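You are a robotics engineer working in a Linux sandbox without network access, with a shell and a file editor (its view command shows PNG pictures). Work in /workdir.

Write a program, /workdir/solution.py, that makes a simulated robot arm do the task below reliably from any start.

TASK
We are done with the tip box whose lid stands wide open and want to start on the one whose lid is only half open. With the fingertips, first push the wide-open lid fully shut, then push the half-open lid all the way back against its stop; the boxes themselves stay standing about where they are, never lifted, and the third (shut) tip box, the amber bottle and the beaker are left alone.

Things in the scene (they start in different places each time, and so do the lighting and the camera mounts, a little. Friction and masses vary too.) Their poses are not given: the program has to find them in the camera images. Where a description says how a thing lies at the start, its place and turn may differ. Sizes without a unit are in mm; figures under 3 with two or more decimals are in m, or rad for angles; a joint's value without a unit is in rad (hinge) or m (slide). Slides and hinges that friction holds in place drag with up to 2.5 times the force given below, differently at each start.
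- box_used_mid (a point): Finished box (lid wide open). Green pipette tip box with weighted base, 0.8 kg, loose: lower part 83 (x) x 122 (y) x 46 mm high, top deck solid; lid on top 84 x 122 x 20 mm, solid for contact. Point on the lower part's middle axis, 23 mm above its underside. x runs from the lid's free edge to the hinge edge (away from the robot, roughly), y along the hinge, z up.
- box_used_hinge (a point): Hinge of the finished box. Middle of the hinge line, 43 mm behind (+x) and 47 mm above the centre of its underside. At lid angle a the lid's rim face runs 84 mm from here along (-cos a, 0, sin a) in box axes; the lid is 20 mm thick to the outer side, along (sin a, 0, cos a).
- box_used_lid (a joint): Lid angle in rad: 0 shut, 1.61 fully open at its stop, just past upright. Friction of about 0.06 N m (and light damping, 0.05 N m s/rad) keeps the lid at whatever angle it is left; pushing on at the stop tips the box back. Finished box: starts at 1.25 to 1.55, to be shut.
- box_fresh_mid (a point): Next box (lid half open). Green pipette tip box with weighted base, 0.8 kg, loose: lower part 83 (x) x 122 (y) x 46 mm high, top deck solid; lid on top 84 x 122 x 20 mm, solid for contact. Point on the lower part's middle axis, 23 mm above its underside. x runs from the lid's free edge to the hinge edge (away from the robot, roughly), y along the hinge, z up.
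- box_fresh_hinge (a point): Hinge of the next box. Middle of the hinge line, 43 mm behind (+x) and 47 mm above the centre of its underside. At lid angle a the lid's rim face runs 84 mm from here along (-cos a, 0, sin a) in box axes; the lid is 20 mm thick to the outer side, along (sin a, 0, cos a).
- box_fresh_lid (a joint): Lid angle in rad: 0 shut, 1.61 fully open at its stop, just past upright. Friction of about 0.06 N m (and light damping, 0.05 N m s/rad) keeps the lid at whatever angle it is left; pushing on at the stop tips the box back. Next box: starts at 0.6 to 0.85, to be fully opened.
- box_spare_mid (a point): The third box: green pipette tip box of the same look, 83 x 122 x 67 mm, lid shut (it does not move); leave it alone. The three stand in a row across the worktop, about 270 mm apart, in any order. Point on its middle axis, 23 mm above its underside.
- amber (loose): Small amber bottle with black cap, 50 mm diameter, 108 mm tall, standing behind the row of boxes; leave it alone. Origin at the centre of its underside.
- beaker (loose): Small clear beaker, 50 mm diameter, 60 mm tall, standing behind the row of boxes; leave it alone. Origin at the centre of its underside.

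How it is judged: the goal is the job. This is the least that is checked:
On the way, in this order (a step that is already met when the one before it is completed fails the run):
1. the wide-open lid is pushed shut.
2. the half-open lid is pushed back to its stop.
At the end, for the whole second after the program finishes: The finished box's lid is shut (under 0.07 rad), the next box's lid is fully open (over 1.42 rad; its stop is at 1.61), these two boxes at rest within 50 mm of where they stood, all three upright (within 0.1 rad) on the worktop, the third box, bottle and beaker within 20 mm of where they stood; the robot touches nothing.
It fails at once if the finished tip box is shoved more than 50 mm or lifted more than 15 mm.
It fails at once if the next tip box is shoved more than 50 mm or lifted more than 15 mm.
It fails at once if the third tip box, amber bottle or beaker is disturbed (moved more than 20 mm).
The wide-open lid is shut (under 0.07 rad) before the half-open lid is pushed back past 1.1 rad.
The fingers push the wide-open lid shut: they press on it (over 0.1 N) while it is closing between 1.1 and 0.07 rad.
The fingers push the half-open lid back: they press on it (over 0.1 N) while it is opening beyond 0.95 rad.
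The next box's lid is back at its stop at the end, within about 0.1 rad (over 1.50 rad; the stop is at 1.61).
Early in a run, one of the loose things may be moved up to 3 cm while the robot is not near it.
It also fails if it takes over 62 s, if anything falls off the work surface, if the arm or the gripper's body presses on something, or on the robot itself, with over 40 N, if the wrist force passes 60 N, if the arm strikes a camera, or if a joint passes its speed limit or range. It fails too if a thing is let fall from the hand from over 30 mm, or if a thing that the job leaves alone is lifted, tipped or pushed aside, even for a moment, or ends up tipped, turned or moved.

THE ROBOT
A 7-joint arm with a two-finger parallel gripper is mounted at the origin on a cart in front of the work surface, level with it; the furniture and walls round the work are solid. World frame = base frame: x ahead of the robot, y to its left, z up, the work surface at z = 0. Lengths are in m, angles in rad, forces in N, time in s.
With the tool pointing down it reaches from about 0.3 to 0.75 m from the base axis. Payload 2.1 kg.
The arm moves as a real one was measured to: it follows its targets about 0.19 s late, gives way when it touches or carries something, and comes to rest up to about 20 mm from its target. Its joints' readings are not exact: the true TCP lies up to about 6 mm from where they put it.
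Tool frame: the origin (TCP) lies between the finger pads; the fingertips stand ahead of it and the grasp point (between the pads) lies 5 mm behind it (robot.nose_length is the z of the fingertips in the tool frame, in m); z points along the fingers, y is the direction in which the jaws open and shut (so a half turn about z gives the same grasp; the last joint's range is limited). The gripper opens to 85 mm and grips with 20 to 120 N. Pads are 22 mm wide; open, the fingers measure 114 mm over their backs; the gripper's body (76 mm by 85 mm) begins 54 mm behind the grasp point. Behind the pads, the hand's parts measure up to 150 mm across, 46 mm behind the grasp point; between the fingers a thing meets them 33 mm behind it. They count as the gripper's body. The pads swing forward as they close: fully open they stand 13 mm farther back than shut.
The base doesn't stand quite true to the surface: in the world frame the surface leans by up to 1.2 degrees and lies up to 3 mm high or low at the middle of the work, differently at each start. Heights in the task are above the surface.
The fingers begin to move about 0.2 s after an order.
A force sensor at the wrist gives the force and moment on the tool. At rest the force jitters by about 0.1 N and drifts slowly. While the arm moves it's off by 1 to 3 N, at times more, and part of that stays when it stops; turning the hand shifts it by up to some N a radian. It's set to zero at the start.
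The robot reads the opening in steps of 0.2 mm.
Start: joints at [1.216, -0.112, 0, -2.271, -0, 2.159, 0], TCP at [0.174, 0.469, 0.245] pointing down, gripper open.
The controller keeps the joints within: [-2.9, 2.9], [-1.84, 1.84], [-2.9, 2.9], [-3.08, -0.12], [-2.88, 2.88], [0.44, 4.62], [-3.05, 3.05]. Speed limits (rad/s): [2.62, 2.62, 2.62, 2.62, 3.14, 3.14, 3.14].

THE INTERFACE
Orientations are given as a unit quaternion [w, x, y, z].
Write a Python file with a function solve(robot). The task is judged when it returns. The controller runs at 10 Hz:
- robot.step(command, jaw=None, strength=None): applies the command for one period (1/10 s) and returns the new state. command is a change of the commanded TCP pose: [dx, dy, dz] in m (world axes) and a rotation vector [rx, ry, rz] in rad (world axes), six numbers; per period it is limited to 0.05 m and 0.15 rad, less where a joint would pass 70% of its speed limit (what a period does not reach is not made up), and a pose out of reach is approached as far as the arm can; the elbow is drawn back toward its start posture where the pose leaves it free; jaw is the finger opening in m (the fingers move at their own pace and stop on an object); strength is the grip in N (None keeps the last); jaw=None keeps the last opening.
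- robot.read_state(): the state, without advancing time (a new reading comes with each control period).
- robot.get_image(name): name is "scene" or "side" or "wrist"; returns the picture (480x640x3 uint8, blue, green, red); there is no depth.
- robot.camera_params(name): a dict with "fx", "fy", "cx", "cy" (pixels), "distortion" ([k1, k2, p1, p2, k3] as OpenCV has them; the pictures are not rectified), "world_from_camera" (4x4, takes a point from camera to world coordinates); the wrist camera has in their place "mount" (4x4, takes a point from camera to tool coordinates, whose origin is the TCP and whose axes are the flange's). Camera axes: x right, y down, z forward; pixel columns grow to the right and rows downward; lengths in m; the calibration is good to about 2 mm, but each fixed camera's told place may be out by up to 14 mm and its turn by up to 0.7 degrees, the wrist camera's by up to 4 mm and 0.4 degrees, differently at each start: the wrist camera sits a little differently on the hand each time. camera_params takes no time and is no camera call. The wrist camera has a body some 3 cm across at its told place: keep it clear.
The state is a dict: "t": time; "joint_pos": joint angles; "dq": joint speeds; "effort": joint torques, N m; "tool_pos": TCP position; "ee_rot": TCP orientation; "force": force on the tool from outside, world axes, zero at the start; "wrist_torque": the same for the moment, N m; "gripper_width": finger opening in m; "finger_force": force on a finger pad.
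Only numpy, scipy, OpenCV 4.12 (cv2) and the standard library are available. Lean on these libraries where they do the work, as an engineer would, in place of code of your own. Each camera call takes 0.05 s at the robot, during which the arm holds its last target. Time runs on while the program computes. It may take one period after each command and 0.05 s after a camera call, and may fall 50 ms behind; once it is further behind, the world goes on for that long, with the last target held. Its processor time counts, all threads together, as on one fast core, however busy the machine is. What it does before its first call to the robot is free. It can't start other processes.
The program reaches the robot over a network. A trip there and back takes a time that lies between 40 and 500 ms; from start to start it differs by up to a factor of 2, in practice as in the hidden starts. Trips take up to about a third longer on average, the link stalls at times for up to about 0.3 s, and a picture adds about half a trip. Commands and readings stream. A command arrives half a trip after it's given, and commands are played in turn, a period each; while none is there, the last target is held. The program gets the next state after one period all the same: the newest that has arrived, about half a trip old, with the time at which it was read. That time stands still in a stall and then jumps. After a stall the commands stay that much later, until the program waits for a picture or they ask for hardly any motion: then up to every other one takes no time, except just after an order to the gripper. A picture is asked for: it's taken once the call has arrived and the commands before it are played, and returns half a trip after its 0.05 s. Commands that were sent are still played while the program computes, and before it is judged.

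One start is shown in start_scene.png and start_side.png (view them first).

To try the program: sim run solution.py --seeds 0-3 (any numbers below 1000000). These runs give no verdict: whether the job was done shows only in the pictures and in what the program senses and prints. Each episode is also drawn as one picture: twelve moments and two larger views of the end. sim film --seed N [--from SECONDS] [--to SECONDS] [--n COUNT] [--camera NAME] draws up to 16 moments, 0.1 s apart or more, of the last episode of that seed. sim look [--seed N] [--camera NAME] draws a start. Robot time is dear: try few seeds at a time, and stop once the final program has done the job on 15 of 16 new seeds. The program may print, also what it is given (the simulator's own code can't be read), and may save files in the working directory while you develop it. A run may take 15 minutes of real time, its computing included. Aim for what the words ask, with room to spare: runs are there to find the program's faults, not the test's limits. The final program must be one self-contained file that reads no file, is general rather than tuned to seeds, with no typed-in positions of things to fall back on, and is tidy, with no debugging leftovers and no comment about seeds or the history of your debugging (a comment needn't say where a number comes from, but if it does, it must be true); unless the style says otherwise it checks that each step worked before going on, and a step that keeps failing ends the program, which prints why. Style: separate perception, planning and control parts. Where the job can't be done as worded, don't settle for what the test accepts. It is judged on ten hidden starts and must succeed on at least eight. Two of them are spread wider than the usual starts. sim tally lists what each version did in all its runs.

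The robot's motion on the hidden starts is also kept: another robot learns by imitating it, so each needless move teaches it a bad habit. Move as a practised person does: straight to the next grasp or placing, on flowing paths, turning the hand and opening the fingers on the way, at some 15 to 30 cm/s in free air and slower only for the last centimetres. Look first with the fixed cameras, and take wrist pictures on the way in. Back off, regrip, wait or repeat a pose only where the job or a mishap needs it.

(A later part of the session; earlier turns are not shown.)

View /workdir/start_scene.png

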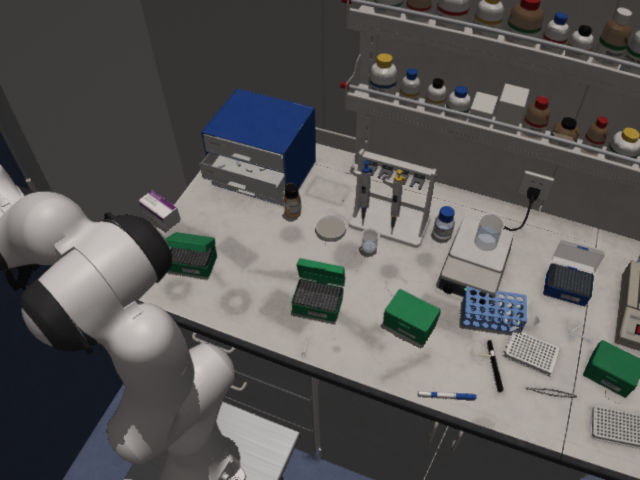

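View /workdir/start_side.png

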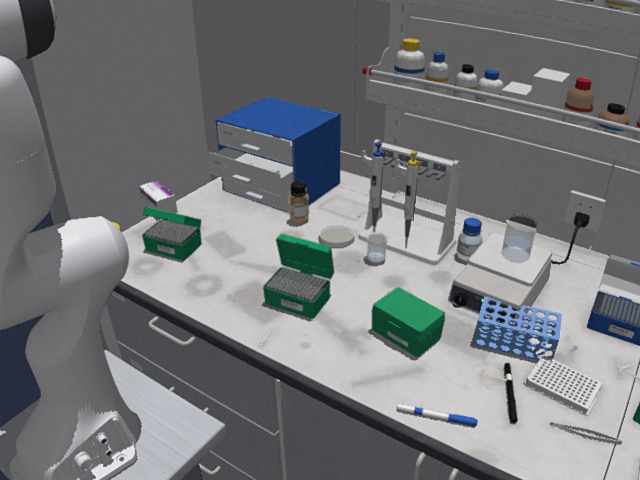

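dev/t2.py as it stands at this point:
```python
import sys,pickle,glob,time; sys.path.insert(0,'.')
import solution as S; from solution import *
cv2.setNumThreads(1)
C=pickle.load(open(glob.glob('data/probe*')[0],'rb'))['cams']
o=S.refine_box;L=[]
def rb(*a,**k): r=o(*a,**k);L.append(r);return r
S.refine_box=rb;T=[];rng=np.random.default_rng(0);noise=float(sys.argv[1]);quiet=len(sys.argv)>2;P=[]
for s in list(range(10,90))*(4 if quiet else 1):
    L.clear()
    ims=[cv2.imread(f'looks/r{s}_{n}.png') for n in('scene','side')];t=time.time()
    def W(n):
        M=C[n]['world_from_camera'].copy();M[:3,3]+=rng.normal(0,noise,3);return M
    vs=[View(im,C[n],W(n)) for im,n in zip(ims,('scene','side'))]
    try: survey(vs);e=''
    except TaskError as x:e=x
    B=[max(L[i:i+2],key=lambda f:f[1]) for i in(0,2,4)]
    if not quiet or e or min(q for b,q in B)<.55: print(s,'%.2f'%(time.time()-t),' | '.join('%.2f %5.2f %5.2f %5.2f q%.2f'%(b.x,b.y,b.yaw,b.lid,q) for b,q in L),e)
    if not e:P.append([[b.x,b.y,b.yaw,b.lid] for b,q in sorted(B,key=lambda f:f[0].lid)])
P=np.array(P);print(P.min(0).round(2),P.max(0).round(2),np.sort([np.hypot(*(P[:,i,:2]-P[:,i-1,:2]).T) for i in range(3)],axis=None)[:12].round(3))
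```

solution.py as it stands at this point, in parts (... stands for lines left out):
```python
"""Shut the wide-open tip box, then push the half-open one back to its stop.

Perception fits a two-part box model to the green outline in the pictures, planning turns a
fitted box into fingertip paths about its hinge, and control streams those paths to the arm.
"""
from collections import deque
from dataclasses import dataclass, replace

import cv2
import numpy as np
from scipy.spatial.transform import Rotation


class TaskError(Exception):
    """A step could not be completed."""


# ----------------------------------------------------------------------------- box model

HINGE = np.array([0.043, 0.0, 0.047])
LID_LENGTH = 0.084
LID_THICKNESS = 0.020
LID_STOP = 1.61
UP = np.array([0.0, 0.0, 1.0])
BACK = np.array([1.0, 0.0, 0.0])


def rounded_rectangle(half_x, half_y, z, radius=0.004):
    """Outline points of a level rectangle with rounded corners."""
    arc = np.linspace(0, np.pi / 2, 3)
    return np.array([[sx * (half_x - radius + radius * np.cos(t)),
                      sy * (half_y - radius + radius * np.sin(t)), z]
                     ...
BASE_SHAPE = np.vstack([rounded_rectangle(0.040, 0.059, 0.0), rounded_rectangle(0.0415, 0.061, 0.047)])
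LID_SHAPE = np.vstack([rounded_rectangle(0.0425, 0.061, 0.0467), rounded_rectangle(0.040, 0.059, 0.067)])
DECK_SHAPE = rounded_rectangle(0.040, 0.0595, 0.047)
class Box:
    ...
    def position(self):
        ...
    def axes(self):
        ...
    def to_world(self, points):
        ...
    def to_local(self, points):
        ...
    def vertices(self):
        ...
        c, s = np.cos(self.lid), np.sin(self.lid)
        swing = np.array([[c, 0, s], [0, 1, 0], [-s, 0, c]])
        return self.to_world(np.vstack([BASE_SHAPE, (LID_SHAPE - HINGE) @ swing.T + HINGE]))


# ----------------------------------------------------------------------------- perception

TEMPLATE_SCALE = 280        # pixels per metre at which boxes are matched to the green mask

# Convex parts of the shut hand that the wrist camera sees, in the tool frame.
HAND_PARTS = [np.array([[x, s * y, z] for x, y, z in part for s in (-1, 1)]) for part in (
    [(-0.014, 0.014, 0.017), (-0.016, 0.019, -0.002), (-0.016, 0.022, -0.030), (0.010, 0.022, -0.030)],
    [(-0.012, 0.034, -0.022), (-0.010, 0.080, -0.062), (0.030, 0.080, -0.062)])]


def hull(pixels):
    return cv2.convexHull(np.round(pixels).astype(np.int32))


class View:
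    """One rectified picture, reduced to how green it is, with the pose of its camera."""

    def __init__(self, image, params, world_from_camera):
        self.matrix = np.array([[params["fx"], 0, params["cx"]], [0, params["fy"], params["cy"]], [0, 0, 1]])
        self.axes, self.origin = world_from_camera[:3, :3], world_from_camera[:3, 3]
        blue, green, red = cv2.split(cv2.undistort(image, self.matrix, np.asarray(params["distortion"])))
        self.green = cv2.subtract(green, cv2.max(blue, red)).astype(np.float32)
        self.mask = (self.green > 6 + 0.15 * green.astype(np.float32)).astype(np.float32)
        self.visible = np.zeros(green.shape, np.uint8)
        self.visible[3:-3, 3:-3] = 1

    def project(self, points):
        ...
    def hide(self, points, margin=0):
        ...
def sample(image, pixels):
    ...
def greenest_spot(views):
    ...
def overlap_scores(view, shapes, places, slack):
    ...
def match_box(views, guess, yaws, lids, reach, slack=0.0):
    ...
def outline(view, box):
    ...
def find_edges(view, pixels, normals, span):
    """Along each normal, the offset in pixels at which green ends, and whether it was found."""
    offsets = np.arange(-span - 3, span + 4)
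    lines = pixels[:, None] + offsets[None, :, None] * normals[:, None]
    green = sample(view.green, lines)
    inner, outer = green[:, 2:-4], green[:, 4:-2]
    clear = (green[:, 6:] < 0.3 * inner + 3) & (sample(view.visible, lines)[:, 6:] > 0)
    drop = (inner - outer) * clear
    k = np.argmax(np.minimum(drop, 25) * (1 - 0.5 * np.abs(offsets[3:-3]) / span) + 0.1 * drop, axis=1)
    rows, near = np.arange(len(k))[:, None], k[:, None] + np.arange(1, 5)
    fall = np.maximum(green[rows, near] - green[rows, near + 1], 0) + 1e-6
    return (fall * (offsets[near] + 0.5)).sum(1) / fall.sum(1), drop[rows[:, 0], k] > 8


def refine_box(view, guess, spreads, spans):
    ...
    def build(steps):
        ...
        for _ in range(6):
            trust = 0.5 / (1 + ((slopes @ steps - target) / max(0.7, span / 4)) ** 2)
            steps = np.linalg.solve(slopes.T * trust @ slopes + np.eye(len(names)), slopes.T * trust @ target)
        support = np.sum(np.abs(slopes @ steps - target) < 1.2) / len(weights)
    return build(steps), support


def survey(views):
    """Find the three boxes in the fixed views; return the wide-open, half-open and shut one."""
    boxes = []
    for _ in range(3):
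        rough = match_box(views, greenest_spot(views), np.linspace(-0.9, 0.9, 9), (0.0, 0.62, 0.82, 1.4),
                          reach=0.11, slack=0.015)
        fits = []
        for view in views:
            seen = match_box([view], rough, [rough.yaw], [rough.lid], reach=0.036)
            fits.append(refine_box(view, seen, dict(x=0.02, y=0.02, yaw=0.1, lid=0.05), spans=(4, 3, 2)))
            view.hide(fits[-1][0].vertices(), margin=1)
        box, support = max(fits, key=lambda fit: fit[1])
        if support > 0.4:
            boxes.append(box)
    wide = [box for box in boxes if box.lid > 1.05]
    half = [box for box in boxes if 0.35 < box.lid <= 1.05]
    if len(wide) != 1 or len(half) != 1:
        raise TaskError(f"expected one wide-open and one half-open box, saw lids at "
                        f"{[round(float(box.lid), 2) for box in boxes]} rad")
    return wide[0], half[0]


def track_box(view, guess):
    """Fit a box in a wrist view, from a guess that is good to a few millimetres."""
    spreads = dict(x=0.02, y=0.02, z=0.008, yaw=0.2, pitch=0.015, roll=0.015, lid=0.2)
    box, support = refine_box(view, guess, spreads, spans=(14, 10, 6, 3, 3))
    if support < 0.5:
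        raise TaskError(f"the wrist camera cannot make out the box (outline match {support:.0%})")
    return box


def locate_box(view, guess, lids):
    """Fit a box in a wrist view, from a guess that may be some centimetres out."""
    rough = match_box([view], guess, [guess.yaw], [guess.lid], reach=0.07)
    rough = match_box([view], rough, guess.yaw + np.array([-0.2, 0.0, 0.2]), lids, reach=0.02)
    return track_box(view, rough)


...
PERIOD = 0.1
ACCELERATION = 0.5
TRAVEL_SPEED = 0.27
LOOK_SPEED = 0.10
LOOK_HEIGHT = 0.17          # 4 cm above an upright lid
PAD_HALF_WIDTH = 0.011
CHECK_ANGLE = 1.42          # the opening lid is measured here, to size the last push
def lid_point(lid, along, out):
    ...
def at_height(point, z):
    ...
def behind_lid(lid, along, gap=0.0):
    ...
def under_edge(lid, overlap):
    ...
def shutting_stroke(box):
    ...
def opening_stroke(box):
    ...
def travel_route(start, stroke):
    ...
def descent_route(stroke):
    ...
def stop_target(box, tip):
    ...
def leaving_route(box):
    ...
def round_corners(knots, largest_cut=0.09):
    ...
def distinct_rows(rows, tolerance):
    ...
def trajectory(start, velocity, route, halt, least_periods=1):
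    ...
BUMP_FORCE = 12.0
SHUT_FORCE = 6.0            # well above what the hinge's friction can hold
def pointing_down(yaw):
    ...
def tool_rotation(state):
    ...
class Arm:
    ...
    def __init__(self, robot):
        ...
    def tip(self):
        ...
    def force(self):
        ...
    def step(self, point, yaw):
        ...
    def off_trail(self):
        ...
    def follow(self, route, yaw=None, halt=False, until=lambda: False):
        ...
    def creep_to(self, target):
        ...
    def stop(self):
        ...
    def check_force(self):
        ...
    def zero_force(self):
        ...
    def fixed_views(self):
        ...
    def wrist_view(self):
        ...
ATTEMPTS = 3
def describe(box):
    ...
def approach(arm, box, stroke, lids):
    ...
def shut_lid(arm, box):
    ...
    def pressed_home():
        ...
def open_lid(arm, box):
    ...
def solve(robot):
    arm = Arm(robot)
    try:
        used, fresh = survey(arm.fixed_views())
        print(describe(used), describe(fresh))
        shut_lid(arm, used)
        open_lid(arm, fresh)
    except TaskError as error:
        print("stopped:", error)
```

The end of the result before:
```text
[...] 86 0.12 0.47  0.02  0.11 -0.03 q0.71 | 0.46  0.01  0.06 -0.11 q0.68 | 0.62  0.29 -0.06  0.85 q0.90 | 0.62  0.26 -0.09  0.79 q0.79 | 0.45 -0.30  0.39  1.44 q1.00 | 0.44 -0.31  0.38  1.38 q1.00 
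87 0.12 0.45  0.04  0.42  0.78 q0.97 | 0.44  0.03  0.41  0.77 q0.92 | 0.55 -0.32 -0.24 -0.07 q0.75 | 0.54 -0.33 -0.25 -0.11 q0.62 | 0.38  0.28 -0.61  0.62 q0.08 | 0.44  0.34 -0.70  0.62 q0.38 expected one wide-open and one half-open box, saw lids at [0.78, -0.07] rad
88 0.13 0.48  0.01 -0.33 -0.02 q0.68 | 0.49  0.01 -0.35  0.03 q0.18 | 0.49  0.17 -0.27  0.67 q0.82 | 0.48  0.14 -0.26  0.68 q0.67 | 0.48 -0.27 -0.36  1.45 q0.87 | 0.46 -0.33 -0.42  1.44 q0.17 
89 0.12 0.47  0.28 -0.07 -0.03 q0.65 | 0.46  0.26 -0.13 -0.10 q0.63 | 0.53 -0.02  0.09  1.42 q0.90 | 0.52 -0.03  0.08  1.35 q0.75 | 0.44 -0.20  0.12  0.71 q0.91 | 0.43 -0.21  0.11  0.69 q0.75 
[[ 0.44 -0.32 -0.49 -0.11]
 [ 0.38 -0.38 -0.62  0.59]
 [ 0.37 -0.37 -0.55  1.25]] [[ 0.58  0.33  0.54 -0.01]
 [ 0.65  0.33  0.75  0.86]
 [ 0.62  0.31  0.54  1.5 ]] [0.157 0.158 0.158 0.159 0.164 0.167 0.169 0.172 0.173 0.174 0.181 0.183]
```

```bash
cd /workdir; cat > dev/t3.py <<'E'
import cv2,numpy as np
rows=[]
for s in(34,37,39,49,69,24,33,80):
  r=[]
  for n,(x,y) in(('scene',(130,190)),('side',(110,180))):
    im=cv2.imread(f'looks/{s}_{n}.png')[y:y+200,x:x+340];b,g,rr=cv2.split(im.astype(np.float32))
    G=g-np.maximum(b,rr)
    r+=[im,cv2.applyColorMap(np.clip((G+10)*6,0,255).astype(np.uint8),cv2.COLORMAP_JET),cv2.cvtColor(((G>6+.15*g)*255).astype(np.uint8),cv2.COLOR_GRAY2BGR)]
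    print(s,n,np.percentile(G,[5,50,85]),np.median(im.reshape(-1,3),0))
  rows.append(np.hstack(r))
cv2.imwrite('m1.png',np.vstack(rows))
E
python3 dev/t3.py
```

View /workdir/m1.png

```text
34 scene [-11.  -9.  -3.] [148. 156. 164.]
34 side [-6. -3.  0.] [136. 139. 142.]
37 scene [-4. -3.  0.] [148. 153. 156.]
37 side [-5. -2.  0.] [147. 148. 151.]
39 scene [-7. -5. -1.] [127. 132. 137.]
39 side [-3.  0.  2.] [139. 143. 144.]
49 scene [-3. -2. -1.] [138. 140. 142.]
49 side [-6. -2.  1.] [161. 161. 158.]
69 scene [-5. -4. -1.] [145. 150. 154.]
69 side [-5. -1.  1.] [146. 146. 145.]
24 scene [-4. -3. -1.] [160. 163. 167.]
24 side [-4. -1.  1.] [157. 160. 160.]
33 scene [-6. -1.  0.] [128. 129. 130.]
33 side [-5. -1.  1.] [136. 135. 132.]
80 scene [-2. -1.  0.] [135. 138. 139.]
80 side [-5.  0.  2.] [150. 151. 149.]
```

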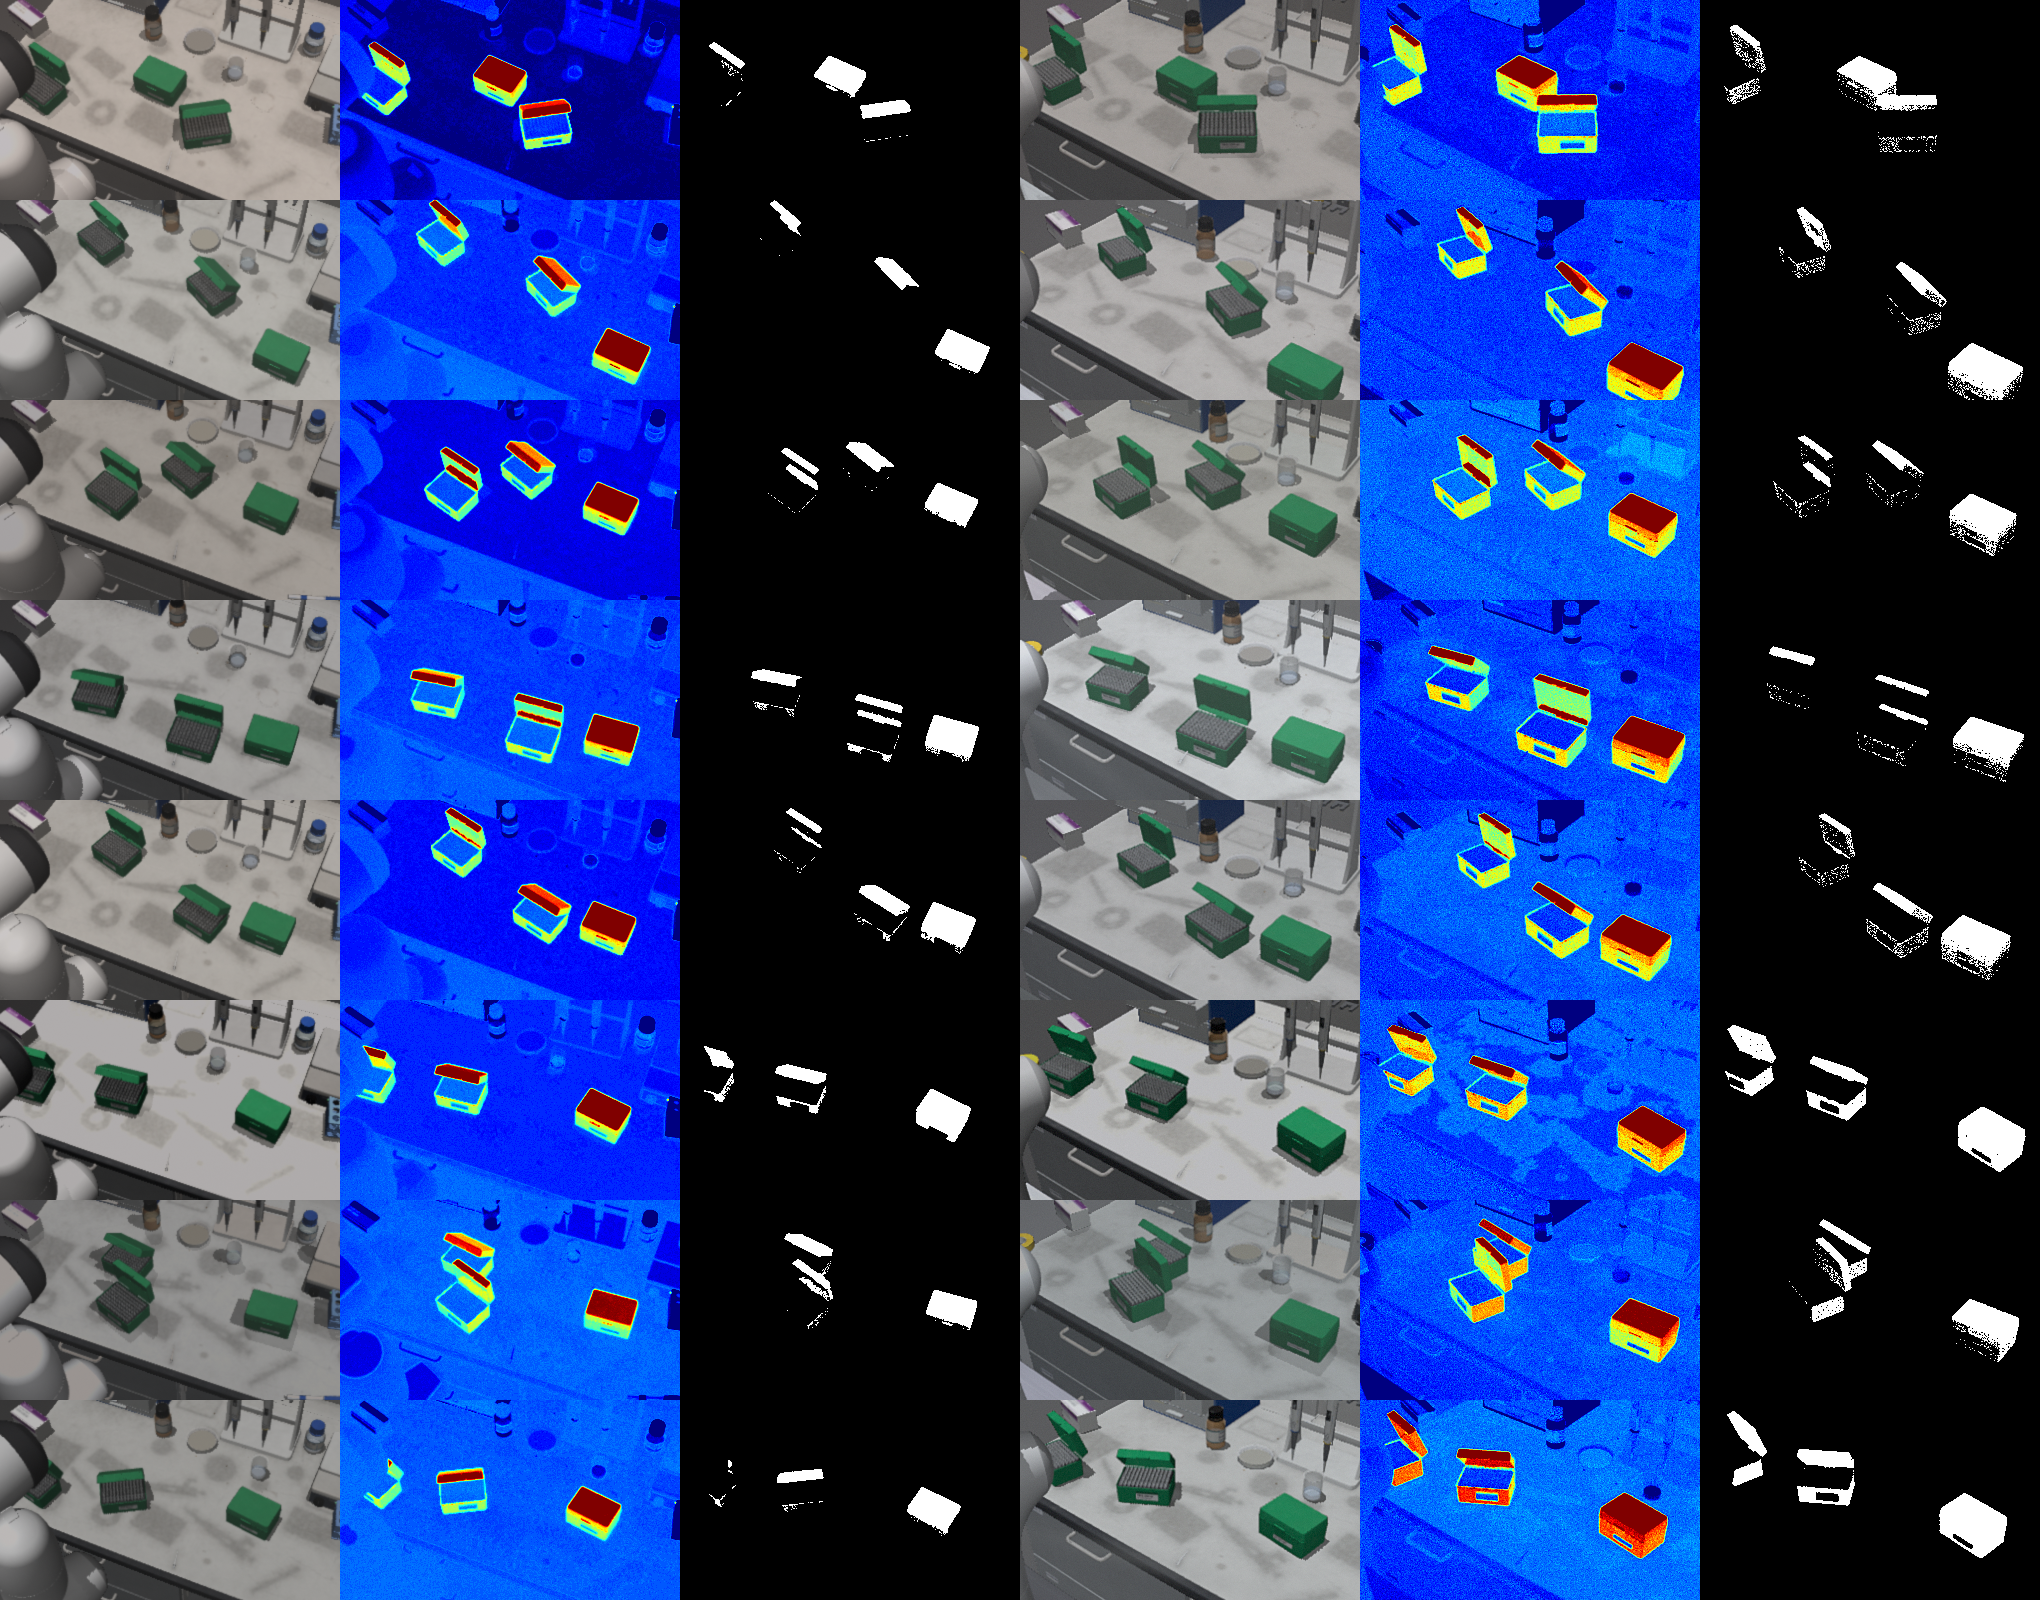

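```bash
cd /workdir; python3 - <<'E'
s=open('solution.py').read()
a=s.index("        blue, green, red = cv2.split");b=s.index("        self.visible[3:-3")
s=s[:a]+'''        self.green = greenness(cv2.undistort(image, self.matrix, np.asarray(params["distortion"])))
        self.mask = (cv2.blur(self.green, (2, 2)) > GREEN_LEVEL).astype(np.float32)
        self.visible = np.zeros(self.green.shape, np.uint8)
'''+s[b:]
s=s.replace("cv2.blur(self.green, (2, 2))","self.green")
s=s.replace('''class View:''','''def greenness(image):
    """Excess of green in each pixel, with the colour of the light taken from the pale surfaces."""
    pixels = image[::8, ::8].reshape(-1, 3)
    paleness = pixels.min(axis=1)
    light = np.median(pixels[paleness >= np.percentile(paleness, 70)], axis=0)
    blue, green, red = cv2.split(cv2.transform(image.astype(np.float32), np.diag(light[1] / light)))
    return np.maximum(np.minimum(green - red, 2 * (green - blue)), 0)


class View:''')
s=s.replace('''TEMPLATE_SCALE = 280 ''','''GREEN_LEVEL = 12
TEMPLATE_SCALE = 280 ''')
s=s.replace("from dataclasses import dataclass, replace\n","from dataclasses import dataclass, replace\nfrom itertools import permutations\n")
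s=s.replace("(green[:, 6:] < 0.3 * inner + 3)","(green[:, 6:] < 0.3 * inner + 4)").replace("np.minimum(drop, 25)","np.minimum(drop, 30)").replace("k] > 8","k] > 10")
a=s.index("def survey");b=s.index("def track_box")
s=s[:a]+'''def survey(views):
    """Find the three boxes in the fixed views; return the wide-open, half-open and shut one."""
    found = []
    for _ in range(3):
        rough = match_box(views, greenest_spot(views), YAWS, (0.0, 0.62, 0.82, 1.4), reach=0.11, slack=0.015)
        fits = []
        for view in views:
            seen = match_box([view], rough, [rough.yaw], [rough.lid], reach=0.036)
            fits.append(refine_box(view, seen, dict(x=0.02, y=0.02, yaw=0.1, lid=0.05), spans=(4, 3, 2)))
            view.hide(fits[-1][0].vertices(), margin=1)
        found.append(max(fits, key=lambda fit: fit[1]))
    if min(support for _, support in found) < 0.25:
        raise TaskError("the fixed cameras do not show three tip boxes")

    # The clearly seen boxes choose their roles; a partly hidden one takes what is left.
    roles = (WIDE_OPEN, HALF_OPEN, (0.0, 0.0))
    order = min(permutations(found), key=lambda fits: sum(
        support ** 4 * abs(box.lid - np.mean(role)) for (box, support), role in zip(fits, roles)))
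    return [replace(box, lid=np.clip(box.lid, *role)) for (box, _), role in zip(order, roles)]


'''+s[b:]
s=s.replace('''LID_STOP = 1.61
''','''LID_STOP = 1.61
WIDE_OPEN = (1.25, 1.55)
HALF_OPEN = (0.60, 0.85)
''').replace('''GREEN_LEVEL = 12
''','''GREEN_LEVEL = 12
YAWS = np.linspace(-0.9, 0.9, 9)
''')
open('solution.py','w').write(s)
E
sed -i 's/    try: survey(vs);e=../    try: Z=survey(vs);e=""/; s/    if not quiet or e/    if not e and max(abs(z.lid-b.lid) for z in Z for b,q in B if b.x==z.x)>.15:e="role?"\n    if not e:\n        z=np.array([[b.x,b.y,b.yaw] for b in Z]);z0=REF.setdefault(s,z)\n        if abs(z-z0)[:2,:2].max()>.06 or abs(z-z0)[:2,2].max()>.25:e="incons"\n    if not quiet or e/; s/;P=\[\]/;P=[];REF={}/' dev/t2.py; python3 dev/t2.py 0.006 q
```

```text
24 0.12 0.50  0.11  0.06  0.83 q0.92 | 0.51  0.09  0.03  0.75 q0.90 | 0.55 -0.26 -0.20 -0.05 q0.74 | 0.56 -0.28 -0.23 -0.11 q0.64 | 0.44  0.29 -0.44  0.88 q0.09 | 0.48  0.35 -0.46  0.76 q0.37 role?
34 0.12 0.55  0.02 -0.10 -0.04 q0.45 | 0.55  0.01 -0.17 -0.07 q0.50 | 0.47 -0.13  0.58  0.82 q0.84 | 0.47 -0.15  0.58  0.76 q0.97 | 0.40  0.31 -0.26  1.47 q0.62 | 0.40  0.30 -0.27  1.46 q0.68 
66 0.13 0.50  0.08  0.54  1.30 q0.93 | 0.48  0.06  0.53  1.21 q0.77 | 0.50 -0.21  0.08 -0.04 q0.82 | 0.48 -0.22  0.06 -0.14 q0.64 | 0.41  0.27  0.05  0.62 q0.08 | 0.45  0.32  0.05  0.64 q0.53 
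80 0.13 0.47  0.13  0.52  0.82 q0.86 | 0.47  0.11  0.51  0.74 q0.75 | 0.54 -0.21 -0.16 -0.03 q0.73 | 0.53 -0.22 -0.21 -0.14 q0.59 | 0.39  0.30 -0.44  0.83 q0.11 | 0.42  0.35 -0.48  0.96 q0.55 role?
87 0.13 0.44  0.05  0.41  0.79 q0.99 | 0.44  0.02  0.41  0.76 q0.91 | 0.55 -0.31 -0.24 -0.08 q0.75 | 0.54 -0.34 -0.25 -0.13 q0.62 | 0.42  0.34 -0.90  0.63 q0.21 | 0.44  0.34 -0.71  0.62 q0.42 role?
22 0.13 0.47  0.08  0.30  1.46 q0.87 | 0.45  0.05  0.29  1.37 q0.61 | 0.49 -0.29  0.29 -0.02 q0.63 | 0.48 -0.31  0.29 -0.17 q0.65 | 0.56  0.21  0.16  0.70 q0.87 | 0.54  0.16  0.11  0.64 q0.90 role?
24 0.12 0.51  0.12  0.06  0.83 q0.92 | 0.50  0.09  0.03  0.74 q0.71 | 0.56 -0.26 -0.20 -0.04 q0.76 | 0.54 -0.27 -0.25 -0.15 q0.53 | 0.44  0.32 -0.47  0.81 q0.06 | 0.47  0.35 -0.44  0.74 q0.39 role?
28 0.12 0.59 -0.13  0.13  0.85 q0.87 | 0.58 -0.15  0.12  0.80 q0.68 | 0.51  0.33  0.17 -0.03 q0.52 | 0.50  0.30  0.06 -0.12 q0.53 | 0.42 -0.09 -0.47  1.28 q0.75 | 0.42 -0.11 -0.49  1.28 q0.69 
34 0.12 0.55  0.02 -0.10 -0.03 q0.45 | 0.53  0.02 -0.17 -0.08 q0.48 | 0.47 -0.14  0.58  0.83 q0.87 | 0.46 -0.14  0.58  0.76 q0.97 | 0.40  0.31 -0.26  1.48 q0.65 | 0.39  0.30 -0.27  1.46 q0.63 
66 0.13 0.50  0.08  0.54  1.30 q0.93 | 0.49  0.07  0.53  1.19 q0.74 | 0.50 -0.21  0.08 -0.04 q0.82 | 0.48 -0.22  0.05 -0.17 q0.54 | 0.41  0.26  0.06  0.62 q0.09 | 0.45  0.32  0.05  0.63 q0.47 
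80 0.13 0.48  0.13  0.52  0.82 q0.85 | 0.46  0.10  0.51  0.73 q0.75 | 0.55 -0.21 -0.17 -0.04 q0.72 | 0.52 -0.23 -0.22 -0.15 q0.53 | 0.36  0.29 -0.45  0.82 q0.03 | 0.41  0.34 -0.47  0.96 q0.54 role?
87 0.13 0.45  0.05  0.41  0.79 q0.98 | 0.43  0.02  0.41  0.77 q0.92 | 0.56 -0.31 -0.24 -0.06 q0.72 | 0.53 -0.34 -0.25 -0.12 q0.62 | 0.39  0.29 -0.70  0.61 q0.06 | 0.43  0.34 -0.71  0.62 q0.41 role?
24 0.13 0.50  0.10  0.06  0.83 q0.92 | 0.50  0.10  0.04  0.74 q0.71 | 0.56 -0.27 -0.20 -0.05 q0.77 | 0.55 -0.26 -0.24 -0.14 q0.57 | 0.41  0.28 -0.45  0.82 q0.05 | 0.47  0.36 -0.45  0.75 q0.38 role?
34 0.13 0.56  0.03 -0.10 -0.03 q0.45 | 0.56  0.03 -0.15 -0.07 q0.54 | 0.48 -0.12  0.58  0.83 q0.90 | 0.48 -0.13  0.58  0.77 q0.96 | 0.41  0.33 -0.26  1.48 q0.65 | 0.41  0.32 -0.27  1.47 q0.70 
60 0.13 0.50 -0.28  0.30 -0.07 q0.77 | 0.50 -0.30  0.29 -0.22 q0.80 | 0.53  0.18 -0.45  0.70 q0.90 | 0.52  0.15 -0.50  0.66 q0.59 | 0.46 -0.08  0.23  1.37 q0.99 | 0.45 -0.10  0.23  1.26 q0.71 role?
66 0.13 0.50  0.10  0.54  1.30 q0.92 | 0.48  0.06  0.53  1.18 q0.74 | 0.50 -0.19  0.10 -0.04 q0.83 | 0.47 -0.22  0.13 -0.16 q0.52 | 0.41  0.27  0.06  0.63 q0.09 | 0.45  0.32  0.06  0.63 q0.47 
80 0.14 0.48  0.11  0.51  0.82 q0.85 | 0.48  0.10  0.51  0.74 q0.74 | 0.55 -0.23 -0.16 -0.04 q0.71 | 0.54 -0.24 -0.21 -0.14 q0.55 | 0.40  0.29 -0.46  0.83 q0.12 | 0.43  0.33 -0.48  0.96 q0.55 role?
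87 0.14 0.44  0.05  0.41  0.79 q0.99 | 0.43  0.04  0.41  0.76 q0.91 | 0.55 -0.32 -0.24 -0.08 q0.74 | 0.53 -0.32 -0.25 -0.13 q0.62 | 0.39  0.31 -0.71  0.62 q0.05 | 0.43  0.35 -0.71  0.62 q0.42 role?
24 0.14 0.49  0.11  0.06  0.83 q0.90 | 0.51  0.09  0.04  0.75 q0.74 | 0.55 -0.26 -0.20 -0.05 q0.75 | 0.56 -0.28 -0.24 -0.12 q0.60 | 0.45  0.33 -0.46  0.87 q0.21 | 0.49  0.35 -0.45  0.75 q0.40 role?
34 0.13 0.57  0.01 -0.21 -0.00 q0.34 | 0.53  0.01 -0.33  0.01 q0.27 | 0.49 -0.14  0.58  0.83 q0.88 | 0.46 -0.14  0.58  0.74 q0.90 | 0.42  0.31 -0.26  1.48 q0.62 | 0.39  0.30 -0.27  1.44 q0.55 
66 0.13 0.49  0.09  0.54  1.28 q0.93 | 0.48  0.06  0.54  1.20 q0.74 | 0.49 -0.21  0.08 -0.05 q0.83 | 0.48 -0.22  0.05 -0.15 q0.61 | 0.39  0.26  0.06  0.61 q0.07 | 0.45  0.32  0.05  0.64 q0.49 
74 0.13 0.49  0.18  0.32  1.50 q1.00 | 0.50  0.17  0.30  1.43 q0.91 | 0.64 -0.24  0.24  0.81 q0.93 | 0.64 -0.25  0.25  0.77 q0.91 | 0.55  0.03  0.54 -0.06 q0.76 | 0.55  0.03  0.55 -0.15 q0.77 role?
80 0.13 0.47  0.12  0.52  0.82 q0.85 | 0.46  0.10  0.51  0.73 q0.70 | 0.54 -0.22 -0.16 -0.04 q0.72 | 0.53 -0.23 -0.22 -0.15 q0.52 | 0.38  0.27 -0.46  0.82 q0.08 | 0.41  0.33 -0.47  0.96 q0.55 role?
87 0.13 0.44  0.04  0.41  0.78 q0.99 | 0.44  0.03  0.40  0.77 q0.93 | 0.55 -0.32 -0.24 -0.09 q0.79 | 0.54 -0.34 -0.25 -0.12 q0.63 | 0.38  0.29 -0.78  0.61 q0.17 | 0.44  0.34 -0.71  0.62 q0.41 role?
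[[ 0.42 -0.33 -0.48 -0.13]
 [ 0.38 -0.38 -0.62  0.58]
 [ 0.37 -0.41 -0.54  1.19]] [[ 0.59  0.34  0.54 -0.  ]
 [ 0.65  0.35  0.75  0.87]
 [ 0.62  0.32  0.54  1.53]] [0.119 0.125 0.132 0.133 0.143 0.143 0.145 0.15  0.154 0.157 0.157 0.157]
```

```bash
cd /workdir; python3 - <<'E'
s=open('solution.py').read()
s=s.replace("YAWS, (0.0, 0.62, 0.82, 1.4), reach=0.11","YAWS, LIDS, reach=0.11").replace("rough, [rough.yaw], [rough.lid], reach=0.036)","rough, rough.yaw + YAW_TRIMS, LIDS, reach=0.036)")
s=s.replace('''YAWS = np.linspace(-0.9, 0.9, 9)
''','''YAWS = np.linspace(-0.9, 0.9, 9)
YAW_TRIMS = np.array([-0.12, 0.0, 0.12])
LIDS = (0.0, 0.62, 0.82, 1.4)
''')
s=s.replace("guess.yaw + np.array([-0.2, 0.0, 0.2]), lids","rough.yaw + YAW_TRIMS, lids").replace("guess, [guess.yaw], [guess.lid], reach=0.07","guess, YAWS, [guess.lid], reach=0.07")
s=s.replace("used, fresh = survey","used, fresh, spare = survey")
open('solution.py','w').write(s)
E
python3 dev/t2.py 0.006 q | cut -c1-260 | head -12
cat > dev/wrap.py <<'E'

import pickle as _p, time as _t
_solve=solve
class _R:
    def __init__(s,r): s.r=r; s.nose_length=r.nose_length; s.D={'log':[],'img':[],'fits':[],'cams':{n:r.camera_params(n) for n in('scene','side','wrist')}}
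    def camera_params(s,n): return s.r.camera_params(n)
    def read_state(s): return s.r.read_state()
    def step(s,c,**k):
        st=s.r.step(c,**k); a=_A[0]; s.D['log'].append((a.trail[-1].copy(),a.trim.copy(),np.array(c),st)); return st
    def get_image(s,n):
        a=s.r.read_state(); im=s.r.get_image(n); s.D['img'].append((n,im,a,s.r.read_state())); return im
_A=[];_i=Arm.__init__
def _ii(s,*a): _i(s,*a); _A.append(s)
Arm.__init__=_ii
def solve(robot):
    global refine_box
    r=_R(robot); o=refine_box
    def rb(v,*a,**k):
        z=o(v,*a,**k); r.D['fits'].append((len(r.D['img'])-1,dict(z[0].__dict__),z[1])); return z
    refine_box=rb
    try: _solve(r)
    finally:
        for _ in range(5): robot.step(np.zeros(6))
        for n in('wrist','side','scene'): r.get_image(n)
        f='/workdir/data/run_%08d.pkl'%(_t.time()*10%1e8); _p.dump(r.D,open(f,'wb')); print(f)
E
cat solution.py dev/wrap.py > dev/logged.py; sim run dev/logged.py --seeds 1-2
```

```text
24 0.17 0.50  0.11  0.06  0.83 q0.92 | 0.51  0.09  0.03  0.75 q0.90 | 0.55 -0.26 -0.20 -0.05 q0.74 | 0.56 -0.28 -0.23 -0.11 q0.64 | 0.42  0.29 -0.56 -0.01 q0.08 | 0.48  0.35 -0.46  0.76 q0.37 role?
34 0.17 0.55  0.02 -0.07 -0.04 q0.44 | 0.55  0.01 -0.17 -0.07 q0.50 | 0.47 -0.13  0.57  0.82 q0.85 | 0.47 -0.15  0.58  0.61 q0.78 | 0.40  0.31 -0.26  1.47 q0.62 | 0.40  0.30 -0.28  1.46 q0.66 
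66 0.17 0.50  0.08  0.55  1.30 q0.94 | 0.48  0.06  0.53  1.21 q0.77 | 0.50 -0.21  0.09 -0.04 q0.83 | 0.48 -0.22  0.08 -0.13 q0.67 | 0.41  0.27 -0.12  0.00 q0.00 | 0.45  0.32  0.05  0.64 q0.53 
80 0.16 0.47  0.13  0.52  0.82 q0.86 | 0.47  0.11  0.51  0.74 q0.75 | 0.54 -0.21 -0.16 -0.03 q0.73 | 0.53 -0.22 -0.20 -0.14 q0.60 | 0.37  0.29 -0.55 -0.01 q0.12 | 0.42  0.35 -0.48  0.96 q0.55 role?
87 0.16 0.44  0.05  0.41  0.79 q0.99 | 0.44  0.02  0.41  0.62 q0.69 | 0.55 -0.31 -0.24 -0.08 q0.75 | 0.54 -0.34 -0.25 -0.13 q0.62 | 0.38  0.30 -0.83  0.00 q0.04 | 0.44  0.34 -0.71  0.62 q0.42 role?
22 0.16 0.47  0.08  0.30  1.46 q0.87 | 0.45  0.05  0.29  1.37 q0.61 | 0.49 -0.29  0.29 -0.02 q0.62 | 0.48 -0.31  0.29 -0.17 q0.68 | 0.56  0.21  0.17  0.70 q0.87 | 0.54  0.16  0.11  0.64 q0.90 role?
24 0.16 0.51  0.12  0.06  0.83 q0.92 | 0.50  0.09  0.01  0.68 q0.67 | 0.56 -0.26 -0.20 -0.04 q0.76 | 0.54 -0.27 -0.23 -0.15 q0.52 | 0.41  0.26 -0.52 -0.01 q0.06 | 0.47  0.35 -0.44  0.75 q0.39 role?
28 0.16 0.59 -0.13  0.13  0.85 q0.86 | 0.58 -0.15  0.11  0.80 q0.68 | 0.51  0.33  0.18 -0.03 q0.52 | 0.50  0.30  0.06 -0.12 q0.53 | 0.42 -0.09 -0.48  1.28 q0.73 | 0.42 -0.11 -0.49  1.28 q0.69 
34 0.16 0.55  0.02 -0.09 -0.03 q0.46 | 0.53  0.02 -0.17 -0.08 q0.48 | 0.47 -0.14  0.58  0.83 q0.87 | 0.46 -0.14  0.59  0.60 q0.76 | 0.40  0.31 -0.26  1.48 q0.67 | 0.39  0.30 -0.28  1.46 q0.64 
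66 0.16 0.50  0.08  0.55  1.30 q0.93 | 0.49  0.07  0.53  1.19 q0.74 | 0.50 -0.21  0.09 -0.04 q0.83 | 0.48 -0.22  0.10 -0.11 q0.43 | 0.40  0.25 -0.12 -0.00 q0.02 | 0.45  0.32  0.05  0.63 q0.47 
80 0.16 0.48  0.13  0.52  0.82 q0.86 | 0.46  0.10  0.51  0.73 q0.75 | 0.55 -0.21 -0.17 -0.04 q0.72 | 0.52 -0.23 -0.22 -0.15 q0.53 | 0.36  0.26 -0.56 -0.01 q0.11 | 0.41  0.34 -0.47  0.96 q0.54 role?
87 0.16 0.45  0.05  0.41  0.79 q0.98 | 0.43  0.02  0.40  0.77 q0.92 | 0.56 -0.31 -0.24 -0.06 q0.72 | 0.53 -0.34 -0.25 -0.12 q0.62 | 0.38  0.29 -0.80  0.00 q0.02 | 0.43  0.34 -0.71  0.62 q0.41 role?
seed 1: ran (7.81 s, 0.21 s of it while the program computed)
  peaks (forces smoothed over 0.04 s; joint_speed as a share of its limit): {'wrist_N': 16.32, 'joint_speed': 0.2}
  printed:
    at (0.521, 0.103, 0.000), turned 0.03, lid 1.444 rad at (0.430, -0.187, 0.000), turned 0.09, lid 0.693 rad
    finished box at (0.544, 0.084, -0.008), turned 0.03, lid 1.092 rad
    stopped: the wrist camera cannot make out the box (outline match 16%)
    /workdir/data/run_92223818.pkl
seed 2: ran (15.0 s, 0.22 s of it while the program computed)
  peaks (forces smoothed over 0.04 s; joint_speed as a share of its limit): {'wrist_N': 13.46, 'joint_speed': 0.24}
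  printed:
    at (0.518, 0.304, 0.000), turned 0.60, lid 1.328 rad at (0.604, -0.121, 0.000), turned -0.68, lid 0.617 rad
    finished box at (0.508, 0.270, -0.008), turned 0.58, lid 1.341 rad
    pressed with 10.9 N: at (0.501, 0.274, 0.000), turned 0.59, lid -0.015 rad
    next box at (0.592, -0.154, -0.012), turned -0.69, lid 0.622 rad
    near the stop at (0.595, -0.145, -0.007), turned -0.68, lid 1.404 rad
    opened at (0.593, -0.144, 0.002), turned -0.66, lid 1.586 rad
    /workdir/data/run_92223866.pkl
seed 1 drawn, picture: /workdir/pics/film_3_1.png
seed 2 drawn, picture: /workdir/pics/film_3_2.png
2 run
```

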